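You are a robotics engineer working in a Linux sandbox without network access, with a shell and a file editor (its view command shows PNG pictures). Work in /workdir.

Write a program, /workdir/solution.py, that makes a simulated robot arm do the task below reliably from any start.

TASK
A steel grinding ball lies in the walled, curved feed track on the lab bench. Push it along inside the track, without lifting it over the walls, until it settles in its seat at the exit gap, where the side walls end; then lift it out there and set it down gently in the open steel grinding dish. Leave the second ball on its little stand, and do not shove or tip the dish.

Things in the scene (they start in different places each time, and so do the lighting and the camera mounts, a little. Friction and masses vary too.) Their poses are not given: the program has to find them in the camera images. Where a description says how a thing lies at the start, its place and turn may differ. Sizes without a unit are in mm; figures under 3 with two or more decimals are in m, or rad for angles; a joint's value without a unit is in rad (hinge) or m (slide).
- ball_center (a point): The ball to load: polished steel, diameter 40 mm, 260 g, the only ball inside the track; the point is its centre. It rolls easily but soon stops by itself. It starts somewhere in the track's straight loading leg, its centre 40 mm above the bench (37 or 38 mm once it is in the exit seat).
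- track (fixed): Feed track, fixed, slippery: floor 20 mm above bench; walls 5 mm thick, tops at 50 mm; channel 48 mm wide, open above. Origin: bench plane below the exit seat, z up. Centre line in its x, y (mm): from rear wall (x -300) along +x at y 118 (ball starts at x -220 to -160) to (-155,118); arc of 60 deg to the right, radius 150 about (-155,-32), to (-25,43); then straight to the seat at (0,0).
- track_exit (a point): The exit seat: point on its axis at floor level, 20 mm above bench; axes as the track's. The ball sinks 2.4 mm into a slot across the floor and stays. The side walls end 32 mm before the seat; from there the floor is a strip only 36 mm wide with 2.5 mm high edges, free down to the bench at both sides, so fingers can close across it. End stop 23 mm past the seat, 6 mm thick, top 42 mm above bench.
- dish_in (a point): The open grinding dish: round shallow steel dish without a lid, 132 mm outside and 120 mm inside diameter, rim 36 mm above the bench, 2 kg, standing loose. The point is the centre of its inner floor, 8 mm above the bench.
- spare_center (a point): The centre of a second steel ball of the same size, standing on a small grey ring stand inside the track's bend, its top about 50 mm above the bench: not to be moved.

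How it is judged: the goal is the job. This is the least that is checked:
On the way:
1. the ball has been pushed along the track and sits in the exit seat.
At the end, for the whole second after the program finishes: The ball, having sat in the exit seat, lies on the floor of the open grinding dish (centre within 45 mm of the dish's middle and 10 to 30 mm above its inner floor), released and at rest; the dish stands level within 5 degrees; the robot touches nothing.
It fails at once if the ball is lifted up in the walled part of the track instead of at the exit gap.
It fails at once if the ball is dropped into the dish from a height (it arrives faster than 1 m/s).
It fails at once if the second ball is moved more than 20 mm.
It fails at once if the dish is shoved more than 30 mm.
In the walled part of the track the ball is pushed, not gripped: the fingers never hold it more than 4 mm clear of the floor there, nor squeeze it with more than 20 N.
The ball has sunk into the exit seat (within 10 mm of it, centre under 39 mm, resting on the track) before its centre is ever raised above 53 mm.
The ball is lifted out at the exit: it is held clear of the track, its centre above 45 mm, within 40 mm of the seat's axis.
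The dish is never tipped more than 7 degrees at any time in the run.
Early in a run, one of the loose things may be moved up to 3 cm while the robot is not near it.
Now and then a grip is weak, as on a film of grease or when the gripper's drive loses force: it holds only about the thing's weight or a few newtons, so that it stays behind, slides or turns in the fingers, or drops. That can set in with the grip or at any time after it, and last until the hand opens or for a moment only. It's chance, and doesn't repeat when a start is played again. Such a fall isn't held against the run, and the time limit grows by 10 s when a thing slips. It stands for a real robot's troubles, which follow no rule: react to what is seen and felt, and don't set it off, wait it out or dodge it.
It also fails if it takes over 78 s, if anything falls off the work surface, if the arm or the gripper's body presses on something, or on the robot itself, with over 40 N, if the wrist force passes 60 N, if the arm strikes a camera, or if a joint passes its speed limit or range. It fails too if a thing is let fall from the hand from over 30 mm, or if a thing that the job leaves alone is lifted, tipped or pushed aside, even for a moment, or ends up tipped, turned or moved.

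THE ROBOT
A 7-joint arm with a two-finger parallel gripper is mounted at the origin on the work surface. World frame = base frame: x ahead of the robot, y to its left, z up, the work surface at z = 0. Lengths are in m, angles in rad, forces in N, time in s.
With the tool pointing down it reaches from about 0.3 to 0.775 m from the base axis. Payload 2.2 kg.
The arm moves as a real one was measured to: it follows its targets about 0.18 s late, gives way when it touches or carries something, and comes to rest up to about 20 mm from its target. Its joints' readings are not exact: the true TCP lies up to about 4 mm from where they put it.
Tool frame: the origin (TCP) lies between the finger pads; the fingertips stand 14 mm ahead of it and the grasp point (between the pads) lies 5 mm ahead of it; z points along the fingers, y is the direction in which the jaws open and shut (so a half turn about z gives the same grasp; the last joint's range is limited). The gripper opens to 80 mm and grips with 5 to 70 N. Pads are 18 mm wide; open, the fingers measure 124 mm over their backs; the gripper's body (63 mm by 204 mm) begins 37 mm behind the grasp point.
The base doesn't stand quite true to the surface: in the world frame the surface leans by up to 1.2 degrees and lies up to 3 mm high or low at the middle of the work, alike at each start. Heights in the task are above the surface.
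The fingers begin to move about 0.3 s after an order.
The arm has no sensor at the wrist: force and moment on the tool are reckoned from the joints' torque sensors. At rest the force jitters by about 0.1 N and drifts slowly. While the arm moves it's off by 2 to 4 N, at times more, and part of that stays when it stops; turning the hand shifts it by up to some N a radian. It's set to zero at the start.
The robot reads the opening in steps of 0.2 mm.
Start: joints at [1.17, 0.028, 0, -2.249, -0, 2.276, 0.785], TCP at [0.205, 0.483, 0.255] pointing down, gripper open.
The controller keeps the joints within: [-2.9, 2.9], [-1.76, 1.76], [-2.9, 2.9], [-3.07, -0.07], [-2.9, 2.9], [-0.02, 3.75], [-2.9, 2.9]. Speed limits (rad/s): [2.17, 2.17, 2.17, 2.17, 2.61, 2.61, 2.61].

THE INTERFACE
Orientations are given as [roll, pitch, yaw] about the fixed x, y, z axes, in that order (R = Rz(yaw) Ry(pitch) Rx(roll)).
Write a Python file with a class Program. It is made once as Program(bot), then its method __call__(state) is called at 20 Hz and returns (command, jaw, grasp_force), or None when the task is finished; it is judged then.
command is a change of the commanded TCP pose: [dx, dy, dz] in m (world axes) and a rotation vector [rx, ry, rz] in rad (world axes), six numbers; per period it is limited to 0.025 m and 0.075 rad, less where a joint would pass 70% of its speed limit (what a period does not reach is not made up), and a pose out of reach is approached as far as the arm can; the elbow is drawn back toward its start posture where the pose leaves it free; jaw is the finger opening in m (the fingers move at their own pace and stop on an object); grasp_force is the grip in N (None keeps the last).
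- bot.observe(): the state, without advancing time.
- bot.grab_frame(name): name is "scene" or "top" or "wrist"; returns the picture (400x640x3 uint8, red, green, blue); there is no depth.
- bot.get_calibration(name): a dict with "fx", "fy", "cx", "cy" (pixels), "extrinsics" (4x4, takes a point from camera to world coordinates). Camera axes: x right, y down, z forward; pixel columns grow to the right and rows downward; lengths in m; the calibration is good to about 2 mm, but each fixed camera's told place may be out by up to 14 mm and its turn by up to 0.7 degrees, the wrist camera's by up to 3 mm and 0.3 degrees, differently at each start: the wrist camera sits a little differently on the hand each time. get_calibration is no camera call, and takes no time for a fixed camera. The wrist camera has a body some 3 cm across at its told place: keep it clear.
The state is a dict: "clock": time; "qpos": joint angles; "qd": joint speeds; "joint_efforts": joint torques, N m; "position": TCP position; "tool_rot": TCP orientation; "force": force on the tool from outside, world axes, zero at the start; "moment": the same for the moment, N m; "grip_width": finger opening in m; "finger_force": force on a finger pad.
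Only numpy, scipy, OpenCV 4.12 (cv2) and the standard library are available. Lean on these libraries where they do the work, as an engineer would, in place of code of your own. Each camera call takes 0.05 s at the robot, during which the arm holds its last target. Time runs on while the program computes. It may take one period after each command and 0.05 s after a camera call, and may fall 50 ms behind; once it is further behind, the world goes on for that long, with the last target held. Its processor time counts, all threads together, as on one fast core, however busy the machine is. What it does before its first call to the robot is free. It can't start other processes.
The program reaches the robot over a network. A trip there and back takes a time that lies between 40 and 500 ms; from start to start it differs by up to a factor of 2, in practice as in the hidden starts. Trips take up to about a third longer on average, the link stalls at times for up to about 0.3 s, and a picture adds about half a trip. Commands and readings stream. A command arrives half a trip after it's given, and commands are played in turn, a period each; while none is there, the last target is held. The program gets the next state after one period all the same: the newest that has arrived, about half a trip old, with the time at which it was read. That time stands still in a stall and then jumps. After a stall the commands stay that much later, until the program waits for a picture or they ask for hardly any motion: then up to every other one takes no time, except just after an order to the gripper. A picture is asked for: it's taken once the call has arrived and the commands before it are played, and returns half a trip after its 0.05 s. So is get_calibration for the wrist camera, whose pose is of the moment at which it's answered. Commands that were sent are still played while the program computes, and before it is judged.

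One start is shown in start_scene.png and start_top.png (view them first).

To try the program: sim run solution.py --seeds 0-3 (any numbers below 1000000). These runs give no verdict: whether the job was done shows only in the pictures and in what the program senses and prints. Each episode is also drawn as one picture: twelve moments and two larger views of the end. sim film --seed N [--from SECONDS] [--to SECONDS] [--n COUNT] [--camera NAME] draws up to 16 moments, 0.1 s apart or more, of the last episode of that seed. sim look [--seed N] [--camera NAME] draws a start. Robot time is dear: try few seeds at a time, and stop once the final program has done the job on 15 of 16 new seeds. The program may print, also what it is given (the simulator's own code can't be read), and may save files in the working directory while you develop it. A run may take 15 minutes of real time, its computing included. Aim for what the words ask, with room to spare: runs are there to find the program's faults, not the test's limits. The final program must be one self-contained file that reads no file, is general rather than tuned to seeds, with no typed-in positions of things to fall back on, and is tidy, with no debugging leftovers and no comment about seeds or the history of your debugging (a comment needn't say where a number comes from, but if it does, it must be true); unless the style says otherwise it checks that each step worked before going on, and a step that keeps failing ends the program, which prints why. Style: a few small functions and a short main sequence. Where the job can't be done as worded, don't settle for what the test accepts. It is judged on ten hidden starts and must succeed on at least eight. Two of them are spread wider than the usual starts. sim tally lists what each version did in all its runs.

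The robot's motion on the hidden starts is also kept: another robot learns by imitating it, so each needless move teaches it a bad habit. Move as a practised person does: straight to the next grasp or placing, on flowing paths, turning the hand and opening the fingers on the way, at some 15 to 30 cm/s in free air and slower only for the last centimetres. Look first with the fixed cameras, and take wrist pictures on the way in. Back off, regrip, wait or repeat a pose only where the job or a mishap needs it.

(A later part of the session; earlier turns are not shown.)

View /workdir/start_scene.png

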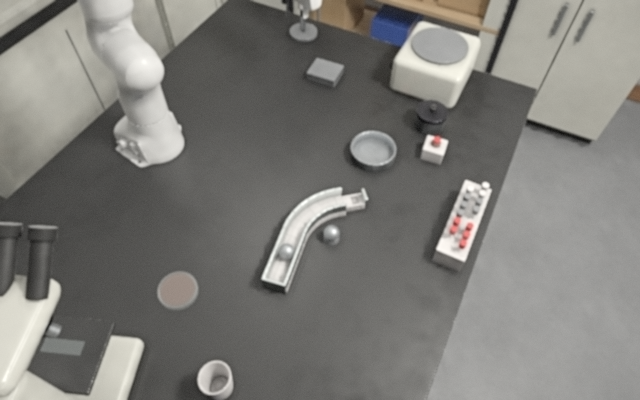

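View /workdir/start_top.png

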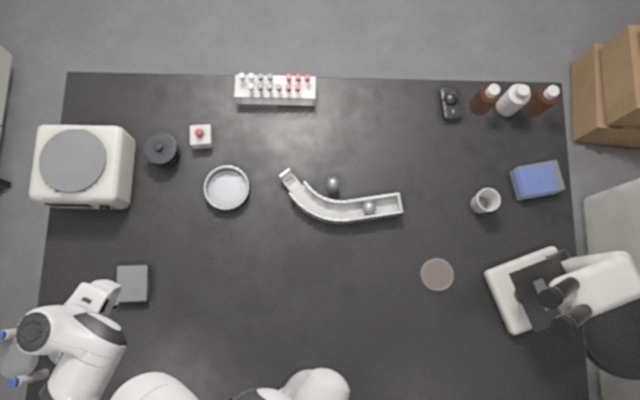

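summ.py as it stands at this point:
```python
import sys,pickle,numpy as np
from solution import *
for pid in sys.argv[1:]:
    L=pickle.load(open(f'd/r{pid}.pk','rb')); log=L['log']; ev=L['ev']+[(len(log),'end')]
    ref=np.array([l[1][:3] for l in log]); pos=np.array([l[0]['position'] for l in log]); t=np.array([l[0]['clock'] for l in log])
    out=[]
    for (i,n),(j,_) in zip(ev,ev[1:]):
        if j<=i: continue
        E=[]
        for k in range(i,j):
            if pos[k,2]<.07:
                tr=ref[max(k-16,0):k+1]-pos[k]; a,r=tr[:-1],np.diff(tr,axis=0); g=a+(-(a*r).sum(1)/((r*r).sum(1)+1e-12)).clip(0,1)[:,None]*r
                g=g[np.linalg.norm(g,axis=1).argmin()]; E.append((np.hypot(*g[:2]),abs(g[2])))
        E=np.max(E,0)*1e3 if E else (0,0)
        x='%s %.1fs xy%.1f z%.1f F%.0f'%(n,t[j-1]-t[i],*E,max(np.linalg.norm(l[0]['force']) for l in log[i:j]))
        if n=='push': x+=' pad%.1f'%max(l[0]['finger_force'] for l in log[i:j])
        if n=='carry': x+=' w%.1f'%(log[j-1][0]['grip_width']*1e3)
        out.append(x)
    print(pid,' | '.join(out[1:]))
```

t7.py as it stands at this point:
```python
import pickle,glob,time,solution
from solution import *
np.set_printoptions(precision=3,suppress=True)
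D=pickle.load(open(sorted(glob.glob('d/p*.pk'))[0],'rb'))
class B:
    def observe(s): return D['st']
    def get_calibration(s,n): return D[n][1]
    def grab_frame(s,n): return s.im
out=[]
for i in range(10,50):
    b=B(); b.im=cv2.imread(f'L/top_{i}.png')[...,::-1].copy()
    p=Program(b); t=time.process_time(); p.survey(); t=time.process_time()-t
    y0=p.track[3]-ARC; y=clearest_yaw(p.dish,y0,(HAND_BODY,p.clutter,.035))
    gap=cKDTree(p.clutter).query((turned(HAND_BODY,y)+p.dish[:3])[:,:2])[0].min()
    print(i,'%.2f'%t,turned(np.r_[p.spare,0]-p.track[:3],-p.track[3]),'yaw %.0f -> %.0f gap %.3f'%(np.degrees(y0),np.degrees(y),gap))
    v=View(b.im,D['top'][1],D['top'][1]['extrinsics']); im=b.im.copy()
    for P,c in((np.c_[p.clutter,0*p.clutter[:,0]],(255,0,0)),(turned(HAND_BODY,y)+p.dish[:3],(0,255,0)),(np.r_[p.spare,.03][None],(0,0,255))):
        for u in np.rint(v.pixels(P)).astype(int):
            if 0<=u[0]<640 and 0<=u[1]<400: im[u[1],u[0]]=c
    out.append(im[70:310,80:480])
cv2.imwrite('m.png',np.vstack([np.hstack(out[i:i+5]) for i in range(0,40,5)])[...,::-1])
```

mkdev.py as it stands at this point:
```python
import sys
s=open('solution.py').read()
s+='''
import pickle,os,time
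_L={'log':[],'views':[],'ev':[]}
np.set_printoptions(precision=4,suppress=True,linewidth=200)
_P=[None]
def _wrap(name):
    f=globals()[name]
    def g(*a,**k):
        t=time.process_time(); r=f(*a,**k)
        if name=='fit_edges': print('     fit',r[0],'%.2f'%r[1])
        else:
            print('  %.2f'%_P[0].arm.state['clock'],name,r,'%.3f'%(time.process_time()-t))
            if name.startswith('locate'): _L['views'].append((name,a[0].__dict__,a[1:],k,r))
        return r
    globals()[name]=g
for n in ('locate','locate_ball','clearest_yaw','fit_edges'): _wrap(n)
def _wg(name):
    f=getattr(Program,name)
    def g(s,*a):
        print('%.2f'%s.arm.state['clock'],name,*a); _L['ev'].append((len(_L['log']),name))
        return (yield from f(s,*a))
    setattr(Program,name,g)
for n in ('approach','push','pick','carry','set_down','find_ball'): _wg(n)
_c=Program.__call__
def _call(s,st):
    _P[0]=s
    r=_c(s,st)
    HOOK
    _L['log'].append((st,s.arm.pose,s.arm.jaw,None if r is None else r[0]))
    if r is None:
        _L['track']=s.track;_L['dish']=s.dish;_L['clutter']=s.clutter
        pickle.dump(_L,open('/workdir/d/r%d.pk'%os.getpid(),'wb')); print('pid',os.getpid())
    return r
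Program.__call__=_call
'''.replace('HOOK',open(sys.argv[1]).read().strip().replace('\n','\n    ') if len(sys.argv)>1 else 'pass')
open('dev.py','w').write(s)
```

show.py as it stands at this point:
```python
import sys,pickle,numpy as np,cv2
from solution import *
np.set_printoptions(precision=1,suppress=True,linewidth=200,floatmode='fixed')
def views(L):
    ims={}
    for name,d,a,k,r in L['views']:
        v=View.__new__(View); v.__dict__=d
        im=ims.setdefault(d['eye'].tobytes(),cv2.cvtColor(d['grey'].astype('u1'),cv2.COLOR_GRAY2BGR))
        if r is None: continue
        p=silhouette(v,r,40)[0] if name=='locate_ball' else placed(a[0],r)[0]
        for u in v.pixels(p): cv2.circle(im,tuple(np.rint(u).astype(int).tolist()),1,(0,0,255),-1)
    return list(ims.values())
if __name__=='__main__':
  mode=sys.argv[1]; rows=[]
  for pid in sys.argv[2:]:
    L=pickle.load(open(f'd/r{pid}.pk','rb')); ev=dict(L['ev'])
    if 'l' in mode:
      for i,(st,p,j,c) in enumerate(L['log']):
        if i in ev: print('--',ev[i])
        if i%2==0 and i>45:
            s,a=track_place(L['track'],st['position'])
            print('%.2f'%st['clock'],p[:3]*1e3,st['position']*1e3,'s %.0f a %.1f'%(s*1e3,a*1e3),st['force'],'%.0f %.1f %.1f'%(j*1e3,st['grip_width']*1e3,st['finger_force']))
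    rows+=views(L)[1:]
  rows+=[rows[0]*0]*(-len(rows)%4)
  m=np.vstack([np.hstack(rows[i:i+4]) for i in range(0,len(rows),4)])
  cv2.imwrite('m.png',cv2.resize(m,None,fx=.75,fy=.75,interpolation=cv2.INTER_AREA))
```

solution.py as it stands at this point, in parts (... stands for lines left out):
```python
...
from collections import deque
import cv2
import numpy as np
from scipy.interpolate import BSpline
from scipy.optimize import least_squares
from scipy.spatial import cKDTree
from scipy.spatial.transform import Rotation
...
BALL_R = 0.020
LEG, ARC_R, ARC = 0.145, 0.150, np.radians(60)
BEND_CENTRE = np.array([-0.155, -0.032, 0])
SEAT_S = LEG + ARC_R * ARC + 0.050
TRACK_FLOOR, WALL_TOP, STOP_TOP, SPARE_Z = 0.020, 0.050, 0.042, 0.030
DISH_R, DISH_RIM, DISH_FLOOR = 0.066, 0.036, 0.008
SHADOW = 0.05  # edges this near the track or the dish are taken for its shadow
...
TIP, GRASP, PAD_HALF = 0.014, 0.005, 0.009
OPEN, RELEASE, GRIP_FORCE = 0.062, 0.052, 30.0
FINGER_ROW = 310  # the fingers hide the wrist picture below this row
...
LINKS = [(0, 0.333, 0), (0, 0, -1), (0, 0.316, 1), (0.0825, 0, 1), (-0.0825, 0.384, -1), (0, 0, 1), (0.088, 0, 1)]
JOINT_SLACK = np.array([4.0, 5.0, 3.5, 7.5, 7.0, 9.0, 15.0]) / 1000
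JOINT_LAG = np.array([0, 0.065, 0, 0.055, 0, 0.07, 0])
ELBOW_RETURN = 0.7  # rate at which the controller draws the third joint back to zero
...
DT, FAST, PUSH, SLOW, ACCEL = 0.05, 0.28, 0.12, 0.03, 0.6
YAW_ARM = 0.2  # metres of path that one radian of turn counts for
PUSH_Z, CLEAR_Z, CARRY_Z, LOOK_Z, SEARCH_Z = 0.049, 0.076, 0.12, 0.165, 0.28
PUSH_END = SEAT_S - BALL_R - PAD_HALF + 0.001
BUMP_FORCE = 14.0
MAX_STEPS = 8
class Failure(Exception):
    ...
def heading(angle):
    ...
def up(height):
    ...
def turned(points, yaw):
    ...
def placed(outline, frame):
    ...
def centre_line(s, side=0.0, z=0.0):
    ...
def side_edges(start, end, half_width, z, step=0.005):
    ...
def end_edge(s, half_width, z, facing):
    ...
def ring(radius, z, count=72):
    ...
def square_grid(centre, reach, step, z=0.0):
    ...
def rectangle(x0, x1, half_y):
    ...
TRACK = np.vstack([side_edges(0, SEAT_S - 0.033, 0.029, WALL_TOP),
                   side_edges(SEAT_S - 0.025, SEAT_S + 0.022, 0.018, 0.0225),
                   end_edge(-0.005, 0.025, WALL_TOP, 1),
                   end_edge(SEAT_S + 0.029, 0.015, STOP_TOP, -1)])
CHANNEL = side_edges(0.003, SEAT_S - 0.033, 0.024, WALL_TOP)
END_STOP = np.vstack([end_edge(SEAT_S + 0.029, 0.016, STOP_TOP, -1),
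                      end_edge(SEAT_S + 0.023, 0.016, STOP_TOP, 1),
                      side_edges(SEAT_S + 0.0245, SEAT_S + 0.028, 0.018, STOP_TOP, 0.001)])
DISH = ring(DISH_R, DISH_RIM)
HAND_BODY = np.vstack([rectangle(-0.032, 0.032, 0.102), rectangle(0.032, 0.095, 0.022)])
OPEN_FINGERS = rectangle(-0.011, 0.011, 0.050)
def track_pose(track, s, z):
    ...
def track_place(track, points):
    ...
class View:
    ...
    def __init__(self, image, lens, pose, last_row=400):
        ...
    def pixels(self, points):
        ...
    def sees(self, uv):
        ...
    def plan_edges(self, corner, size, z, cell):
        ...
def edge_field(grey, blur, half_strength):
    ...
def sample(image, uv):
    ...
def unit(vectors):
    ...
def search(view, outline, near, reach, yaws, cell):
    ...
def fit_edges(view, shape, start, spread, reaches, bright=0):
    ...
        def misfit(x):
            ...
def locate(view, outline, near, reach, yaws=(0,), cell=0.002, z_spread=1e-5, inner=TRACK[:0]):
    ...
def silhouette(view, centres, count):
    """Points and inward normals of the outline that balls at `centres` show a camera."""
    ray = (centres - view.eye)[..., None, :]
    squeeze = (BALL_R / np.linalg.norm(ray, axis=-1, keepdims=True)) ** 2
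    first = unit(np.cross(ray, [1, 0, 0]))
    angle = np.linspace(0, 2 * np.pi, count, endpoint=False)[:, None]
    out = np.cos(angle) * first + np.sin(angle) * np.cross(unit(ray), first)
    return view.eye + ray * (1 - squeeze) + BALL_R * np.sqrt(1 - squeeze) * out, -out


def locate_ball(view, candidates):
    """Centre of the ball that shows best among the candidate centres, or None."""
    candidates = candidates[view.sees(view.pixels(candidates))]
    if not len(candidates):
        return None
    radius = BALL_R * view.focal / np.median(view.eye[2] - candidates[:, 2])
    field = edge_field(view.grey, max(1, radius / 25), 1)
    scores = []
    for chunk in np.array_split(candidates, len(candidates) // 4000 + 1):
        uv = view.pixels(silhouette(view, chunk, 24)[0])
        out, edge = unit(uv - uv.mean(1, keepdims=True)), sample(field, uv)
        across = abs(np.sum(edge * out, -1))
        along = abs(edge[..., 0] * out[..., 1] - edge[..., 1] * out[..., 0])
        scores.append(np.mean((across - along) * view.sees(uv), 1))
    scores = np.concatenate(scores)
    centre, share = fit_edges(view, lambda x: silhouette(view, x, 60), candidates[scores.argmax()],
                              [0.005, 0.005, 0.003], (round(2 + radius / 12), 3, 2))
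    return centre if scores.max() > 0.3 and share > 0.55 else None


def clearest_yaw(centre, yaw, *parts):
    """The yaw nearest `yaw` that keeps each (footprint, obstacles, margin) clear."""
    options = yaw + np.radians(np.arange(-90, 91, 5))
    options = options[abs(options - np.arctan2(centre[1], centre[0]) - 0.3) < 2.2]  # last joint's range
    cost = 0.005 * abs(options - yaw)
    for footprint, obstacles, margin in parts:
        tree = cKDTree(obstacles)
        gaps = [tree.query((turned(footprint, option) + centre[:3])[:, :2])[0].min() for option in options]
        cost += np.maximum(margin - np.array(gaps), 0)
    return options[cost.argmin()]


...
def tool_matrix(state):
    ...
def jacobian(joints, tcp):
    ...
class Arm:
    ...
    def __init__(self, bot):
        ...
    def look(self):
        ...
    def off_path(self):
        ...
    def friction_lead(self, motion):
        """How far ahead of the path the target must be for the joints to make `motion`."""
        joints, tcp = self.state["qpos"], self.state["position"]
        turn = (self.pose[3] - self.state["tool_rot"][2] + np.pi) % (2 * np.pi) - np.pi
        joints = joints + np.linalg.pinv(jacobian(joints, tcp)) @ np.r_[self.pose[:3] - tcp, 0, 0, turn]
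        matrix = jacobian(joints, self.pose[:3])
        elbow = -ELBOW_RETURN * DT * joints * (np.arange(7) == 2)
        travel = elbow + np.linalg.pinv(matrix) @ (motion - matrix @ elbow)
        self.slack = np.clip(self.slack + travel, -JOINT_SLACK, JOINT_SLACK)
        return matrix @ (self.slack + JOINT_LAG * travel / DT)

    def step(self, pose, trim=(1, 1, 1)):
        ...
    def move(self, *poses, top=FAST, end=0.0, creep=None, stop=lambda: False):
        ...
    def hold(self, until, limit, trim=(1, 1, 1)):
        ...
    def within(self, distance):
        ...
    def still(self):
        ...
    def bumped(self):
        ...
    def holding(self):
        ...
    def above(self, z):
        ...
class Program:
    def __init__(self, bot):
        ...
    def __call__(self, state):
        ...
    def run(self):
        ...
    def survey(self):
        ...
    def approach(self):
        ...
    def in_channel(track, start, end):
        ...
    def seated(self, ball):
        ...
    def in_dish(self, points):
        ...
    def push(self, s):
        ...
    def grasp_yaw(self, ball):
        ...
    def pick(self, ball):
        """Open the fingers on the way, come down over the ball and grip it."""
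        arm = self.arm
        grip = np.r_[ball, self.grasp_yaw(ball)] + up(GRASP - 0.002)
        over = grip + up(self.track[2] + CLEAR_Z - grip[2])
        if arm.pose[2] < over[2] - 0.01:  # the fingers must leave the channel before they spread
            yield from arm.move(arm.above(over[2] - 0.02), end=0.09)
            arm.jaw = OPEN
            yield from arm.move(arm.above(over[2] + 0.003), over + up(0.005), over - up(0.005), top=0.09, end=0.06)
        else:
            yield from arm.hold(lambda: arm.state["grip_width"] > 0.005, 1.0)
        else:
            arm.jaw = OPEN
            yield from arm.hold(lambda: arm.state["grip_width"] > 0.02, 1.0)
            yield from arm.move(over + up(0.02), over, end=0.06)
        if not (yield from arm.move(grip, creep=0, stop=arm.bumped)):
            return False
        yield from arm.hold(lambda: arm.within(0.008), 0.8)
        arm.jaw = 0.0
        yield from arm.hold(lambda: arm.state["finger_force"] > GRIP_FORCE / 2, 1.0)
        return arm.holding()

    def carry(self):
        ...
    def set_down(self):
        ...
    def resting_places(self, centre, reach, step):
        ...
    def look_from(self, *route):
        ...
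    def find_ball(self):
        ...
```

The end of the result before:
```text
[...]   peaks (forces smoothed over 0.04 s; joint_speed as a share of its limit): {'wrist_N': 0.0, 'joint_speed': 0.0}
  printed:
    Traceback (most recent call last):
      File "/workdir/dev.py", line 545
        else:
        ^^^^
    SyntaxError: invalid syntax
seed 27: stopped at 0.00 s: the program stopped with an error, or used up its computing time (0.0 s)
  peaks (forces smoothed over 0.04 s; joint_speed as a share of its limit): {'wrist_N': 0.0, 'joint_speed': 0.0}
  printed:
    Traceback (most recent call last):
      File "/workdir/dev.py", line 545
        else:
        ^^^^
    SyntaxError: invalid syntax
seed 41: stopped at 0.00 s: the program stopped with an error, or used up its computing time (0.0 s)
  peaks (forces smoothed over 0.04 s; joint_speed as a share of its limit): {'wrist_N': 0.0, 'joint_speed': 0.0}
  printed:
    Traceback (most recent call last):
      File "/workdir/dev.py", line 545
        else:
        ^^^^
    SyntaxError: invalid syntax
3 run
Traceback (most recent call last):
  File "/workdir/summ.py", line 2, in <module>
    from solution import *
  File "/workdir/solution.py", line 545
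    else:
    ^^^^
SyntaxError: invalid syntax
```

```bash
cd /workdir; python3 - <<'E'
s=open('solution.py').read()
a='''        else:
            yield from arm.hold(lambda: arm.state["grip_width"] > 0.005, 1.0)
        else:
'''
assert a in s
s=s.replace(a,a[len("        else:\n"):])
open('solution.py','w').write(s)
E
python3 summ.py 5720 6583 6586 6589 6590 && python3 t7.py >/dev/null && python3 mkdev.py && sim run dev.py --seeds 46,27,41 > out.txt; grep -v '   fit' out.txt;  P=$(grep ' pid' out.txt | awk '{print $2}'); python3 summ.py $P; python3 show.py v $P
```

View /workdir/m.png

```text
5720 push 4.7s xy7.8 z6.2 F4 pad0.4 | pick 2.3s xy8.2 z3.9 F4 | carry 1.8s xy9.4 z1.0 F7 w38.8 | set_down 2.0s xy7.5 z11.3 F4 | find_ball 0.9s xy12.0 z8.3 F4
6583 push 4.5s xy8.2 z7.0 F10 pad5.9 | pick 2.3s xy7.9 z5.9 F5 | carry 1.8s xy7.6 z4.1 F8 w38.8 | set_down 1.9s xy11.5 z10.4 F5 | find_ball 1.1s xy13.2 z11.0 F4
6586 push 4.5s xy10.0 z8.6 F7 pad2.5 | pick 2.2s xy7.2 z5.8 F4 | carry 2.0s xy9.2 z3.6 F6 w38.8 | set_down 1.9s xy6.1 z9.7 F8 | find_ball 1.0s xy12.7 z9.9 F5
6589 push 3.8s xy5.9 z5.9 F5 pad0.6 | pick 2.1s xy7.2 z4.0 F6 | carry 1.3s xy8.6 z2.5 F7 w38.8 | set_down 2.0s xy10.9 z9.5 F11 | find_ball 1.1s xy11.4 z11.0 F4
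6590 push 4.3s xy8.6 z7.9 F11 pad5.7 | find_ball 1.9s xy6.9 z5.6 F4 | pick 1.8s xy6.6 z0.1 F3 | carry 2.0s xy10.9 z0.0 F6 w38.8 | set_down 2.1s xy13.0 z10.2 F4 | find_ball 1.1s xy13.0 z11.6 F3
seed 46: ran (16.75 s, 0.28 s of it while the program computed)
  peaks (forces smoothed over 0.04 s; joint_speed as a share of its limit): {'wrist_N': 5.99, 'joint_speed': 0.49}
  printed:
      0.03 locate [ 0.7015 -0.08    0.      1.5243] 0.248
      0.03 locate [ 0.4254  0.1808  0.     -0.0006] 0.027
      0.03 locate_ball [ 0.6608 -0.2116  0.0287] 0.044
    0.03 approach
      4.08 locate [ 0.7054 -0.0847 -0.0048  1.4997] 0.022
      4.08 locate_ball [ 0.5742 -0.2355  0.0393] 0.020
    4.08 push 0.1405
      8.34 locate [ 0.7042 -0.0762 -0.0048  1.5223] 0.010
      8.34 locate_ball [ 0.7045 -0.0766  0.0331] 0.023
    8.34 pick [ 0.7045 -0.0766  0.0331]
    10.29 carry
      10.29 clearest_yaw 0.47714411750174746 0.028
      12.45 locate [ 0.421   0.1903 -0.0042 -0.0175] 0.007
    12.45 set_down
    14.35 find_ball
      15.42 locate_ball [0.4203 0.1873 0.0283] 0.020
    Done: the ball lies in the dish.
    pid 10225
seed 27: ran (17.82 s, 0.29 s of it while the program computed)
  peaks (forces smoothed over 0.04 s; joint_speed as a share of its limit): {'wrist_N': 5.34, 'joint_speed': 0.33}
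  printed:
      0.03 locate [0.7128 0.1266 0.     1.3515] 0.223
      0.03 locate [0.4952 0.3796 0.     0.0001] 0.031
      0.03 locate_ball [0.6407 0.001  0.0289] 0.044
    0.03 approach
      3.32 locate [ 0.7137  0.1205 -0.0021  1.3174] 0.020
      3.32 locate_ball [ 0.5579 -0.0098  0.0364] 0.024
    3.32 push 0.135
      6.97 locate [ 0.7083  0.1273 -0.0021  1.3492] 0.007
      6.97 locate_ball None 0.020
    6.97 find_ball
      7.91 locate_ball [0.7035 0.1285 0.036 ] 0.024
      8.61 locate_ball [0.7095 0.1246 0.0355] 0.024
      9.10 locate_ball [0.7094 0.1244 0.0347] 0.023
    9.10 pick [0.7094 0.1244 0.0347]
    11.35 carry
      11.35 clearest_yaw 0.30426980357546696 0.014
      13.35 locate [0.4905 0.3836 0.0021 0.0083] 0.006
    13.35 set_down
    15.30 find_ball
      16.49 locate_ball [0.4916 0.3793 0.0296] 0.024
    Done: the ball lies in the dish.
    pid 10228
seed 41: ran (14.32 s, 0.29 s of it while the program computed)
  peaks (forces smoothed over 0.04 s; joint_speed as a share of its limit): {'wrist_N': 4.69, 'joint_speed': 0.39}
  printed:
      0.03 locate [0.6152 0.1819 0.     1.6442] 0.239
      0.03 locate [0.5904 0.3528 0.     0.0006] 0.028
      0.03 locate_ball [0.5898 0.0358 0.0289] 0.040
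    0.03 approach
      3.15 locate [0.6342 0.1692 0.0003 1.6238] 0.022
      3.15 locate_ball [ 0.5253 -0.0066  0.0402] 0.024
    3.15 push 0.13
      6.89 locate [0.6299 0.1768 0.0003 1.6404] 0.006
      6.89 locate_ball [0.6297 0.1769 0.0386] 0.024
    6.89 pick [0.6297 0.1769 0.0386]
    8.79 carry
      8.79 clearest_yaw 0.5970144688478491 0.011
      10.26 locate [0.6062 0.3442 0.0032 0.0073] 0.009
    10.26 set_down
    11.96 find_ball
      13.00 locate_ball [0.6084 0.3389 0.0298] 0.020
    Done: the ball lies in the dish.
    pid 10227
seed 27 drawn, picture: /workdir/pics/film_15_27.png
seed 41 drawn, picture: /workdir/pics/film_15_41.png
seed 46 drawn, picture: /workdir/pics/film_15_46.png
3 run
10225 push 4.2s xy9.5 z5.8 F6 pad0.9 | pick 2.1s xy7.6 z2.0 F3 | carry 1.9s xy4.5 z0.1 F7 w38.8 | set_down 2.0s xy8.8 z9.5 F6 | find_ball 0.9s xy6.9 z10.9 F3
10228 push 3.6s xy5.7 z1.3 F6 pad0.4 | find_ball 2.1s xy4.3 z2.1 F6 | pick 2.3s xy2.8 z0.1 F6 | carry 1.8s xy5.9 z0.0 F8 w38.8 | set_down 2.1s xy10.9 z8.5 F4 | find_ball 1.1s xy6.6 z9.7 F5
10227 push 3.7s xy5.5 z5.9 F6 pad0.5 | pick 2.0s xy5.3 z2.1 F5 | carry 1.2s xy3.4 z0.0 F8 w38.8 | set_down 1.9s xy4.6 z0.0 F7 | find_ball 0.9s xy8.1 z0.9 F4
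```

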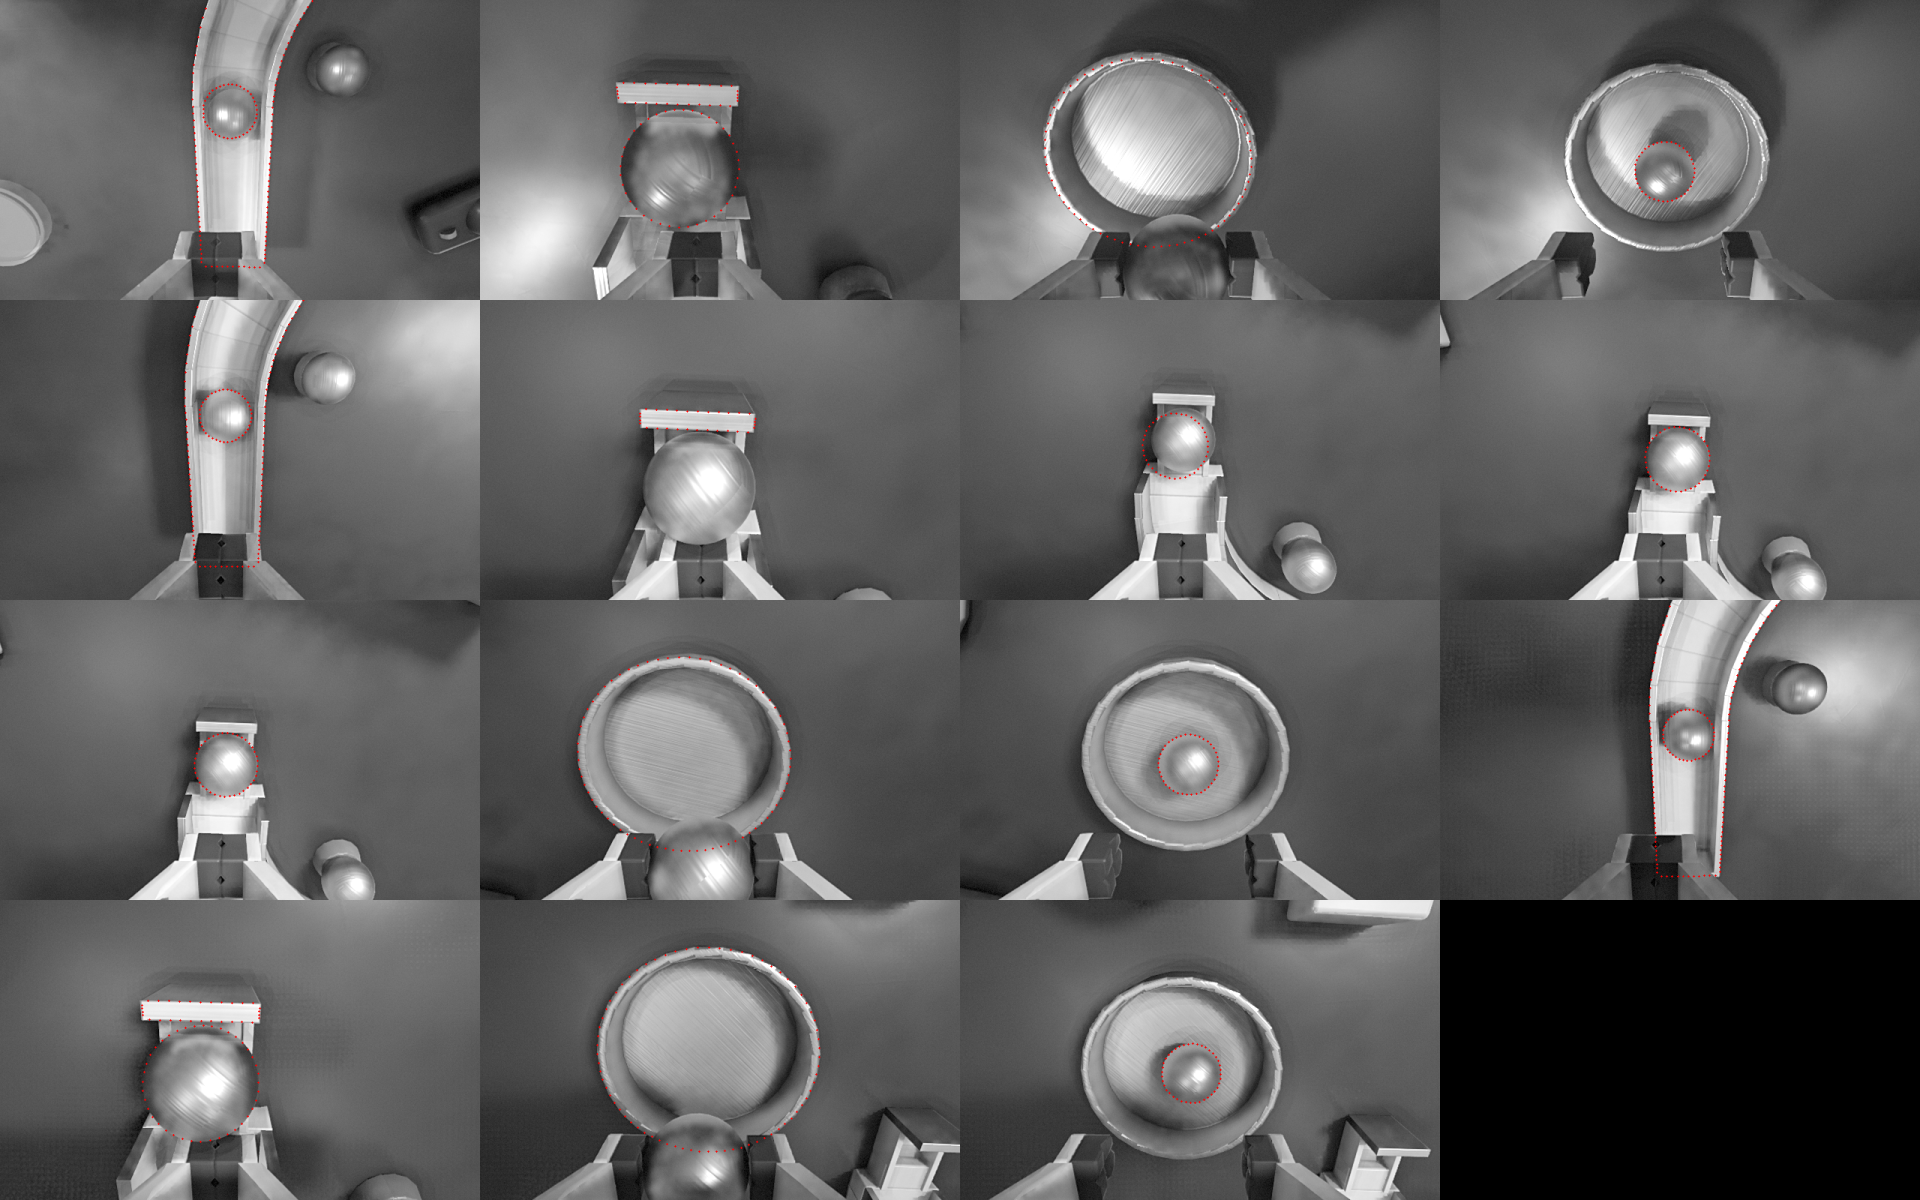

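```bash
cd /workdir; python3 show.py l 10225 | sed -n '14,85p'; python3 show.py l 10227 | sed -n '/set_down/,$p' | head -22; grep -B1 None out.txt
```

```text
-- push
4.12 [ 574.2 -275.3  154.6] [ 571.1 -272.6  161.7] s 98 a 5.8 [1.9 0.3 1.6] 0 0.5 0.0
4.22 [ 574.0 -276.8  138.1] [ 571.6 -275.0  161.7] s 96 a 5.2 [1.3 0.9 1.8] 0 0.5 0.0
4.33 [ 573.7 -278.5  115.7] [ 572.5 -273.5  161.0] s 97 a 4.4 [ 1.6 -0.2  3.1] 0 0.5 0.0
4.42 [ 573.5 -279.7   95.0] [ 573.5 -272.2  153.8] s 98 a 3.4 [1.5 0.7 3.2] 0 0.5 0.0
4.53 [ 573.5 -280.2   79.0] [ 574.0 -273.2  137.5] s 97 a 2.9 [ 2.0 -0.9  4.4] 0 0.5 0.0
4.62 [ 573.5 -280.3   71.2] [ 573.0 -275.4  113.8] s 95 a 3.7 [ 0.9 -0.8  4.0] 0 0.5 0.0
4.72 [ 573.5 -280.3   59.2] [ 571.3 -277.2   89.7] s 93 a 5.4 [ 0.5 -2.2  2.4] 0 0.5 0.0
4.83 [ 573.5 -280.0   47.2] [ 570.4 -278.3   71.5] s 92 a 6.3 [0.3 1.0 1.3] 0 0.5 0.0
4.92 [ 574.0 -269.4   44.2] [ 571.0 -278.9   61.3] s 92 a 5.7 [ 0.9 -0.2  2.4] 0 0.5 0.0
5.03 [ 574.5 -257.4   44.2] [ 572.1 -279.2   53.3] s 91 a 4.5 [-0.1 -2.6  4.2] 0 0.5 0.0
5.12 [ 575.1 -245.4   44.2] [ 572.3 -276.9   45.5] s 94 a 4.5 [ 0.3 -4.1  2.7] 0 0.5 0.0
5.22 [ 575.6 -233.4   44.2] [ 574.8 -269.4   42.3] s 101 a 2.3 [ 1.4 -3.5  1.6] 0 0.5 0.0
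5.33 [ 576.4 -222.8   44.2] [ 579.7 -259.6   41.7] s 111 a 2.1 [ 0.7 -4.2  2.8] 0 0.5 0.7
5.42 [ 577.6 -213.9   44.2] [ 583.5 -248.4   41.5] s 122 a 5.5 [-0.3 -3.1  1.1] 0 0.5 0.5
5.53 [ 579.3 -205.1   44.2] [ 584.9 -236.6   41.3] s 134 a 6.3 [ 0.4 -2.6  0.7] 0 0.5 0.3
5.62 [ 581.5 -196.4   44.2] [ 585.3 -226.8   41.5] s 144 a 6.2 [ 1.6 -3.2  1.7] 0 0.5 0.2
5.72 [ 584.3 -187.8   44.2] [ 585.5 -217.8   42.1] s 154 a 5.8 [ 1.2 -3.4  2.4] 0 0.5 0.5
5.83 [ 587.5 -179.4   44.2] [ 585.9 -208.8   42.7] s 162 a 5.0 [-1.3 -3.7  0.8] 0 0.5 0.3
5.92 [ 591.2 -171.3   44.2] [ 586.5 -199.6   43.2] s 172 a 3.8 [-1.3 -0.5  0.9] 0 0.5 0.2
6.03 [ 595.5 -163.3   44.2] [ 587.6 -190.4   43.6] s 182 a 2.5 [-0.8 -0.8  0.5] 0 0.5 0.3
6.12 [ 600.2 -155.6   44.2] [ 589.6 -181.4   43.7] s 191 a 1.6 [-0.8 -1.2  0.4] 0 0.5 0.3
6.22 [ 605.3 -148.3   44.2] [ 592.3 -172.5   44.0] s 200 a 0.8 [-0.3 -0.7  0.8] 0 0.5 0.3
6.33 [ 610.9 -141.2   44.2] [ 595.0 -163.6   44.2] s 210 a 0.7 [ 0.1 -1.8  0.3] 0 0.5 0.1
6.42 [ 616.9 -134.5   44.2] [ 597.4 -154.9   44.5] s 218 a 2.7 [-0.9 -1.0  0.2] 0 0.5 0.2
6.53 [ 623.3 -128.2   44.2] [ 600.0 -146.4   44.9] s 226 a 5.1 [-1.2 -0.4 -0.8] 0 0.5 0.3
6.62 [ 630.1 -122.3   44.2] [ 603.6 -138.6   46.3] s 234 a 6.6 [-1.0 -0.3 -0.9] 0 0.5 0.3
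6.72 [ 637.2 -116.7   44.2] [ 608.5 -131.7   48.2] s 242 a 7.1 [ 0.3 -0.3 -0.3] 0 0.5 0.3
6.83 [ 644.6 -111.7   44.2] [ 614.8 -125.7   49.6] s 251 a 6.3 [-0.4  0.6 -0.4] 0 0.5 0.3
6.92 [ 653.0 -106.6   44.2] [ 621.9 -120.5   50.0] s 260 a 4.9 [-0.9  1.1 -0.6] 0 0.5 0.3
7.03 [ 661.8 -101.9   44.2] [ 629.7 -116.1   49.4] s 268 a 3.0 [-1.9 -0.1  0.4] 0 0.5 0.2
7.12 [668.3 -98.6  44.2] [ 638.0 -112.1   48.2] s 276 a 1.0 [-1.3 -1.9  0.8] 0 0.5 0.2
7.22 [672.9 -96.2  44.2] [ 647.1 -108.1   46.8] s 287 a 1.0 [-1.4 -1.8  0.1] 0 0.5 0.3
7.33 [676.2 -94.4  44.2] [ 656.1 -104.0   45.6] s 296 a 2.2 [-0.7 -1.5  2.3] 0 0.5 0.2
7.42 [676.2 -94.4  44.2] [ 663.4 -100.0   44.4] s 304 a 2.2 [-0.0 -1.4  1.6] 0 0.5 0.2
7.53 [676.2 -94.4  44.2] [668.6 -97.5  43.2] s 310 a 2.4 [ 0.6 -1.4  2.2] 0 0.5 0.2
7.62 [676.2 -94.4  44.2] [671.5 -97.1  42.4] s 314 a 3.3 [ 0.4 -1.4  1.2] 0 0.5 0.0
7.72 [676.2 -94.4  44.2] [672.4 -97.9  41.9] s 314 a 4.4 [-0.0 -1.3  1.6] 0 0.5 0.0
7.83 [676.2 -94.4  44.2] [672.7 -98.9  42.0] s 314 a 5.4 [ 0.4 -1.0  1.9] 0 0.5 0.0
7.92 [676.2 -94.4  44.2] [673.1 -99.7  42.1] s 314 a 6.4 [ 0.8 -1.1  1.3] 0 0.5 0.0
8.03 [676.2 -94.4  44.2] [ 673.5 -100.1   42.2] s 314 a 6.9 [ 0.4 -0.9  1.4] 0 0.5 0.0
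8.12 [676.2 -94.4  44.2] [ 673.9 -100.0   42.2] s 314 a 7.0 [ 0.5 -1.0  1.4] 0 0.5 0.0
-- pick
8.39 [676.2 -94.4  48.7] [674.8 -98.4  42.2] s 316 a 5.9 [ 0.3 -1.3  1.5] 0 0.5 0.0
8.49 [676.4 -94.3  55.7] [675.1 -98.0  42.3] s 316 a 5.7 [ 0.5 -1.5  1.5] 62 0.5 0.0
8.59 [677.9 -93.4  64.4] [675.9 -97.7  43.3] s 317 a 5.9 [-0.1 -1.1  0.5] 62 0.5 0.0
8.69 [682.2 -90.7  71.8] [676.7 -97.2  47.2] s 318 a 5.7 [ 0.2 -1.1 -0.9] 62 0.5 0.0
8.79 [689.2 -86.3  75.0] [677.5 -96.2  54.7] s 319 a 5.2 [-0.3 -1.5 -1.2] 62 0.5 0.0
8.89 [696.8 -81.5  74.9] [680.8 -94.3  65.4] s 323 a 5.0 [-0.2 -1.1 -0.1] 62 1.1 0.0
8.99 [703.4 -77.3  70.9] [685.8 -90.1  74.7] s 329 a 3.6 [ 0.5 -0.9  1.6] 62 8.9 0.0
9.09 [704.5 -76.6  66.2] [689.7 -83.6  78.4] s 336 a 0.4 [ 1.0 -0.9  1.3] 62 18.6 0.0
9.19 [704.5 -76.6  56.3] [694.3 -76.8  77.7] s 343 a 4.3 [0.8 0.2 2.8] 62 28.6 0.0
9.29 [704.5 -76.6  47.9] [698.1 -72.2  72.1] s 349 a 6.6 [ 1.0 -0.4  2.8] 62 38.6 0.0
9.39 [704.5 -76.6  41.9] [699.0 -71.8  64.2] s 350 a 6.6 [ 0.9 -1.1  0.8] 62 48.6 0.0
9.49 [704.5 -76.6  37.5] [699.9 -74.0  54.6] s 349 a 4.2 [0.4 0.0 1.4] 62 58.3 0.0
9.59 [704.5 -76.6  36.1] [700.3 -77.3  45.5] s 348 a 1.1 [ 0.1 -0.1 -0.2] 62 61.5 0.0
9.69 [704.5 -76.6  36.1] [701.1 -79.7  38.9] s 348 a 1.4 [0.3 0.2 0.2] 0 62.0 0.0
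9.79 [704.5 -76.6  36.1] [702.3 -80.9  35.3] s 348 a 3.0 [ 0.1 -0.2 -0.9] 0 62.0 0.0
9.89 [704.5 -76.6  36.1] [703.9 -80.9  35.0] s 350 a 3.7 [-0.3 -0.9 -1.2] 0 62.0 0.0
9.99 [704.5 -76.6  36.1] [705.5 -80.2  36.4] s 352 a 3.9 [-0.6 -0.3 -1.7] 0 62.0 0.0
10.09 [704.5 -76.6  36.1] [706.8 -79.2  37.4] s 353 a 3.6 [-0.5 -0.3 -1.5] 0 57.9 0.0
10.19 [704.5 -76.6  36.1] [707.3 -78.3  37.7] s 354 a 3.0 [-0.4 -0.5 -1.5] 0 48.8 0.0
-- carry
10.29 [704.5 -76.6  37.6] [707.4 -77.1  37.7] s 354 a 2.1 [-1.7 -0.5 -0.8] 0 39.0 28.2
10.39 [704.5 -76.6  45.1] [707.4 -76.7  37.6] s 354 a 1.7 [-1.7 -0.6 -0.1] 0 38.8 30.0
10.49 [704.5 -76.6  58.6] [707.4 -76.8  37.6] s 354 a 1.7 [-1.9 -0.4  0.1] 0 38.8 30.0
10.59 [704.5 -76.6  78.1] [707.9 -76.8  38.6] s 355 a 2.0 [-0.4 -0.8 -4.4] 0 38.8 30.0
10.69 [703.4 -75.7 103.3] [708.0 -76.9  42.3] s 355 a 2.1 [-0.1 -0.7 -6.1] 0 38.8 30.0
10.79 [684.6 -58.4 113.5] [708.3 -77.1  52.8] s 355 a 2.4 [ 0.6  0.4 -6.6] 0 38.8 30.0
10.89 [664.1 -39.7 116.7] [709.9 -77.3  73.1] s 356 a 3.3 [-0.4 -1.5 -6.3] 0 38.8 30.0
10.99 [643.5 -20.8 118.1] [709.6 -74.5  98.4] s 358 a 0.8 [ 3.0 -2.7 -1.1] 0 38.8 30.0
11.09 [622.8  -1.9 118.5] [698.0 -63.8 114.7] s 352 a 14.2 [ 3.3 -3.5 -0.9] 0 38.8 30.0
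-- set_down
10.04 [605.6 342.7 116.3] [597.8 324.2 112.0] s 375 a 144.1 [-1.1 -3.4 -4.3] 0 38.8 30.0
10.36 [605.9 343.3 103.8] [599.2 347.0 114.4] s 375 a 165.1 [-0.2 -3.5 -2.7] 0 38.8 30.0
10.46 [606.1 344.0  85.6] [600.0 346.7 114.2] s 375 a 164.6 [-1.1 -2.8 -1.6] 0 38.8 30.0
10.56 [606.2 344.2  70.3] [600.4 345.9 109.2] s 375 a 163.7 [-1.2 -2.3  0.4] 0 38.8 30.0
10.66 [606.2 344.2  59.2] [601.7 345.0  96.5] s 375 a 162.5 [-0.2 -1.1 -1.0] 0 38.8 30.0
10.76 [606.2 344.2  51.2] [602.6 343.7  77.6] s 375 a 161.0 [ 0.3 -1.6 -1.2] 0 38.8 30.0
10.86 [606.2 344.2  45.4] [603.2 342.3  59.6] s 375 a 159.5 [ 0.7 -2.7 -2.3] 0 38.8 30.0
10.96 [606.2 344.2  41.2] [604.3 341.4  46.8] s 375 a 158.2 [ 0.1 -3.1 -2.8] 0 38.8 30.0
11.06 [606.2 344.2  38.1] [605.7 341.1  39.8] s 375 a 157.6 [ 0.1 -2.7 -2.0] 0 38.8 30.0
11.16 [606.2 344.2  35.1] [607.2 341.3  36.9] s 375 a 157.4 [ 0.6 -2.8 -1.7] 0 38.8 30.0
11.26 [606.2 344.2  32.1] [608.5 341.8  36.3] s 375 a 157.5 [ 0.4 -3.4 -1.1] 0 38.8 30.0
11.36 [606.2 344.2  29.1] [609.3 342.3  36.1] s 375 a 157.7 [ 0.4 -4.5  1.1] 0 38.8 30.0
11.46 [606.2 344.2  26.3] [609.9 342.6  36.1] s 375 a 157.9 [ 0.2 -4.4  2.2] 0 38.8 30.0
11.56 [606.2 344.2  26.3] [610.3 342.8  36.0] s 375 a 158.0 [-0.1 -4.7  3.7] 52 38.8 30.0
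11.66 [606.2 344.2  26.3] [610.6 343.0  35.9] s 375 a 158.1 [-0.3 -4.8  4.6] 52 38.8 30.0
11.76 [606.2 344.2  26.3] [610.6 343.0  36.0] s 375 a 158.1 [-0.3 -4.7  3.9] 52 38.8 30.0
11.86 [606.2 344.2  26.3] [610.6 343.0  36.0] s 375 a 158.1 [-0.4 -4.7  3.9] 52 38.8 30.0
-- find_ball
11.96 [606.2 344.2  27.8] [610.7 343.0  35.4] s 375 a 158.1 [ 0.5 -4.1  1.5] 52 44.3 0.0
12.06 [606.2 344.2  35.3] [610.5 342.8  33.4] s 375 a 158.0 [ 0.7 -3.7  1.0] 52 50.8 0.0
12.16 [606.2 344.2  48.8] [610.4 342.7  32.1] s 375 a 157.9 [ 0.2 -3.5  0.6] 52 51.8 0.0
         fit [0.7146 0.1334 0.0355] 0.55
      6.97 locate_ball None 0.020
```

```bash
cd /workdir; python3 - <<'E'
s=open('solution.py').read()
a=s.index("def locate_ball"); b=s.index("def clearest_yaw")
s=s[:a]+'''def roundness(view, field, centres, count):
    """How well the picture's edges follow the outline of a ball at each of `centres`."""
    scores = []
    for chunk in np.array_split(centres, len(centres) // 4000 + 1):
        uv = view.pixels(silhouette(view, chunk, count))
        out, edge = unit(uv - uv.mean(1, keepdims=True)), sample(field, uv)
        across = abs(edge[..., 0] * out[..., 0] + edge[..., 1] * out[..., 1])
        along = abs(edge[..., 0] * out[..., 1] - edge[..., 1] * out[..., 0])
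        seen = view.sees(uv)
        scores.append(np.sum((across - along) * seen, 1) / np.maximum(seen.sum(1), 0.8 * count))
    return np.concatenate(scores)


def locate_ball(view, places):
    """Centre of the ball that shows best near one of `places`, or None."""
    places = places[view.sees(view.pixels(places))]
    if not len(places):
        return None
    pixel = np.median(np.linalg.norm(places - view.eye, axis=1)) / view.focal
    scores = roundness(view, edge_field(view.grey, max(1, 0.0008 / pixel), 1), places, 20)
    sharp, found = edge_field(view.grey, 0.8, 3), []
    for _ in range(4):  # shadows and highlights are round too, but their edges are soft
        centre = places[scores.argmax()]
        scores[np.linalg.norm(places - centre, axis=1) < 0.0035] = -1
        for aside, deeper in (0.002, 0.006), (0.0006, 0.002):
            dx, dy, depth = np.mgrid[-aside:aside:5j, -aside:aside:5j, -deeper:deeper:5j].reshape(3, -1, 1)
            near = centre + dx * [1, 0, 0] + dy * [0, 1, 0] + depth * unit(centre - view.eye)
            fine = roundness(view, sharp, near, 48)
            centre = near[fine.argmax()]
        found.append((fine.max(), centre))
    score, centre = max(found, key=lambda f: f[0])
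    locate_ball.score = score
    return centre if score > 0.3 else None


'''+s[b:]
s=s.replace('''"""Points and inward normals of the outline that balls''','''"""Points of the outline that balls''').replace("np.sqrt(1 - squeeze) * out, -out","np.sqrt(1 - squeeze) * out")
s=s.replace("self.slack + travel,","self.slack + 3 * travel,")
open('solution.py','w').write(s)
E
sed -i 's/silhouette(v,r,40)\[0\]/silhouette(v,r,40)/' show.py
cat > bb.py <<'E'
import pickle,glob,time
from solution import *
np.set_printoptions(precision=1,suppress=True,linewidth=200,floatmode='fixed')
T=[];rng=np.random.default_rng(0)
for f in sorted(glob.glob('d/r*.pk')):
  for name,d,a,k,r in pickle.load(open(f,'rb'))['views']:
    if name!='locate_ball' or len(a[0])>9000: continue
    v=View.__new__(View); v.__dict__=d
    R=[];S=[]
    for dz in (0,-.004,.004):
        t=time.process_time(); x=locate_ball(v,a[0]+np.r_[rng.uniform(-.001,.001,2),dz]); t=time.process_time()-t
        R.append(x if x is not None else np.full(3,np.nan));S.append(locate_ball.score)
    R=np.array(R); c=R[0] if np.isfinite(R[0,0]) else a[0].mean(0)
    g=square_grid(c,.1,.003,c[2]); locate_ball(v,g[np.linalg.norm(g-c,axis=1)>.025])
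    print(len(T),f[3:-3],'h%.0f'%(v.eye[2]*1e3),'%.2f %.2f %.2f'%tuple(S),'other %.2f'%locate_ball.score,R[0]*1e3,np.ptp(R,axis=0)*1e3,'%.3f'%t)
    im=cv2.cvtColor(d['grey'].astype('u1'),cv2.COLOR_GRAY2BGR); uv=v.pixels(silhouette(v,c,24)); m=uv.mean(0); k=50/np.ptp(uv[:,0])*2
    im=cv2.warpAffine(im,np.array([[k,0,80-k*m[0]],[0,k,80-k*m[1]]]),(160,160))
    for u in (uv-m)*k+80: cv2.circle(im,tuple(np.rint(u).astype(int).tolist()),1,(0,0,255),-1)
    cv2.putText(im,str(len(T)),(2,14),0,.5,(0,255,0)); T.append(im)
T+=[T[0]*0]*(-len(T)%10)
cv2.imwrite('m.png',np.vstack([np.hstack(T[i:i+10]) for i in range(0,len(T),10)]))
E
python3 bb.py
```

View /workdir/m.png

```text
0 10225 h1354 0.68 0.68 0.67 other 0.55 [ 661.9 -212.6   22.4] [2.2 1.5 8.0] 0.030
1 10225 h244 0.48 0.48 0.48 other 0.37 [ 576.2 -240.2   33.2] [0.2 0.3 1.8] 0.017
2 10225 h121 0.59 0.57 0.58 other 0.15 [704.5 -76.6  33.2] [0.2 0.2 0.5] 0.015
3 10225 h198 0.64 0.64 0.64 other 0.26 [419.9 187.2  26.8] [0.4 0.4 0.5] 0.018
4 10227 h1342 0.31 0.31 0.31 other 0.43 [594.9  37.0  25.1] [2.5 0.4 9.0] 0.031
5 10227 h248 0.58 0.59 0.59 other 0.72 [525.3  -7.6  36.5] [0.1 0.6 2.1] 0.017
6 10227 h127 0.52 0.54 0.54 other 0.14 [629.2 176.5  37.5] [0.4 0.2 1.3] 0.014
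7 10227 h201 0.64 0.64 0.64 other 0.28 [608.1 338.8  29.2] [0.2 0.3 0.5] 0.020
8 10228 h1367 0.67 0.68 0.67 other 0.43 [649.3   0.8  22.3] [2.2 0.2 8.0] 0.032
9 10228 h247 0.58 0.58 0.58 other 0.39 [557.9 -10.0  35.0] [0.3 0.1 0.3] 0.017
10 10228 h125 0.50 0.61 0.63 other 0.15 [708.5 125.8  32.3] [0.4 0.3 2.3] 0.016
11 10228 h198 0.40 0.56 0.37 other 0.29 [711.0 126.0  38.8] [8.4 2.9 6.8] 0.017
12 10228 h196 0.60 0.60 0.60 other 0.29 [708.6 124.1  33.2] [0.4 0.1 1.5] 0.018
13 10228 h197 0.55 0.53 0.52 other 0.26 [708.2 124.2  32.3] [0.7 0.3 1.5] 0.020
14 10228 h200 0.65 0.65 0.65 other 0.26 [491.6 379.3  29.5] [0.3 0.1 0.5] 0.020
15 5720 h260 0.53 0.52 0.52 other 0.38 [449.6 -66.2  33.7] [0.2 0.6 1.5] 0.016
16 5720 h124 0.58 0.62 0.43 other 0.20 [623.0  82.6  34.7] [3.5 1.8 6.6] 0.014
17 5720 h203 0.78 0.78 0.78 other 0.34 [506.3 408.3  28.4] [0.1 0.1 0.7] 0.022
18 6583 h1358 0.53 0.53 0.52 other 0.46 [ 573.8 -178.0   22.2] [1.5 1.1 8.0] 0.031
19 6583 h251 0.56 0.56 0.56 other 0.58 [ 515.1 -270.1   31.8] [0.2 0.1 0.5] 0.017
20 6583 h118 0.58 0.56 0.58 other 0.10 [614.7 -69.3  35.2] [0.1 0.2 0.5] 0.016
21 6583 h197 0.59 0.59 0.59 other 0.22 [517.7 243.5  27.0] [0.2 0.2 0.7] 0.020
22 6586 h1351 0.69 0.69 0.69 other 0.50 [ 490.0 -154.8   36.9] [ 1.5  1.4 10.0] 0.038
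23 6586 h259 0.55 0.55 0.55 other 0.44 [ 412.4 -234.6   35.5] [0.2 0.4 0.5] 0.019
24 6586 h119 0.57 0.37 0.51 other 0.14 [556.0 -54.9  34.4] [2.7 0.4 3.1] 0.016
25 6586 h196 0.62 0.62 0.62 other 0.28 [506.1 342.5  28.0] [0.5 0.2 0.8] 0.021
26 6589 h1352 0.69 0.70 0.69 other 0.61 [549.1  87.0  22.1] [1.1 0.3 8.0] 0.035
27 6589 h261 0.52 0.52 0.52 other 0.38 [450.3  18.7  38.9] [0.1 0.2 0.6] 0.017
28 6589 h128 0.44 0.43 0.29 other 0.14 [601.4 172.5  36.2] [nan nan nan] 0.017
29 6589 h206 0.53 0.52 0.53 other 0.31 [409.0 248.2  31.5] [0.3 0.3 0.7] 0.023
30 6590 h1354 0.68 0.68 0.67 other 0.55 [ 661.7 -212.7   22.4] [1.9 1.1 7.1] 0.034
31 6590 h249 0.50 0.50 0.50 other 0.36 [ 577.2 -239.7   31.6] [0.1 0.3 0.8] 0.018
32 6590 h116 0.22 0.34 0.24 other 0.16 [nan nan nan] [nan nan nan] 0.016
33 6590 h195 0.51 0.52 0.52 other 0.30 [703.6 -79.2  29.7] [0.2 0.2 0.8] 0.021
34 6590 h193 0.60 0.60 0.60 other 0.22 [704.2 -80.0  31.6] [0.3 0.2 1.1] 0.021
35 6590 h195 0.74 0.69 0.73 other 0.25 [425.5 189.3  27.9] [1.2 0.8 3.5] 0.021
```

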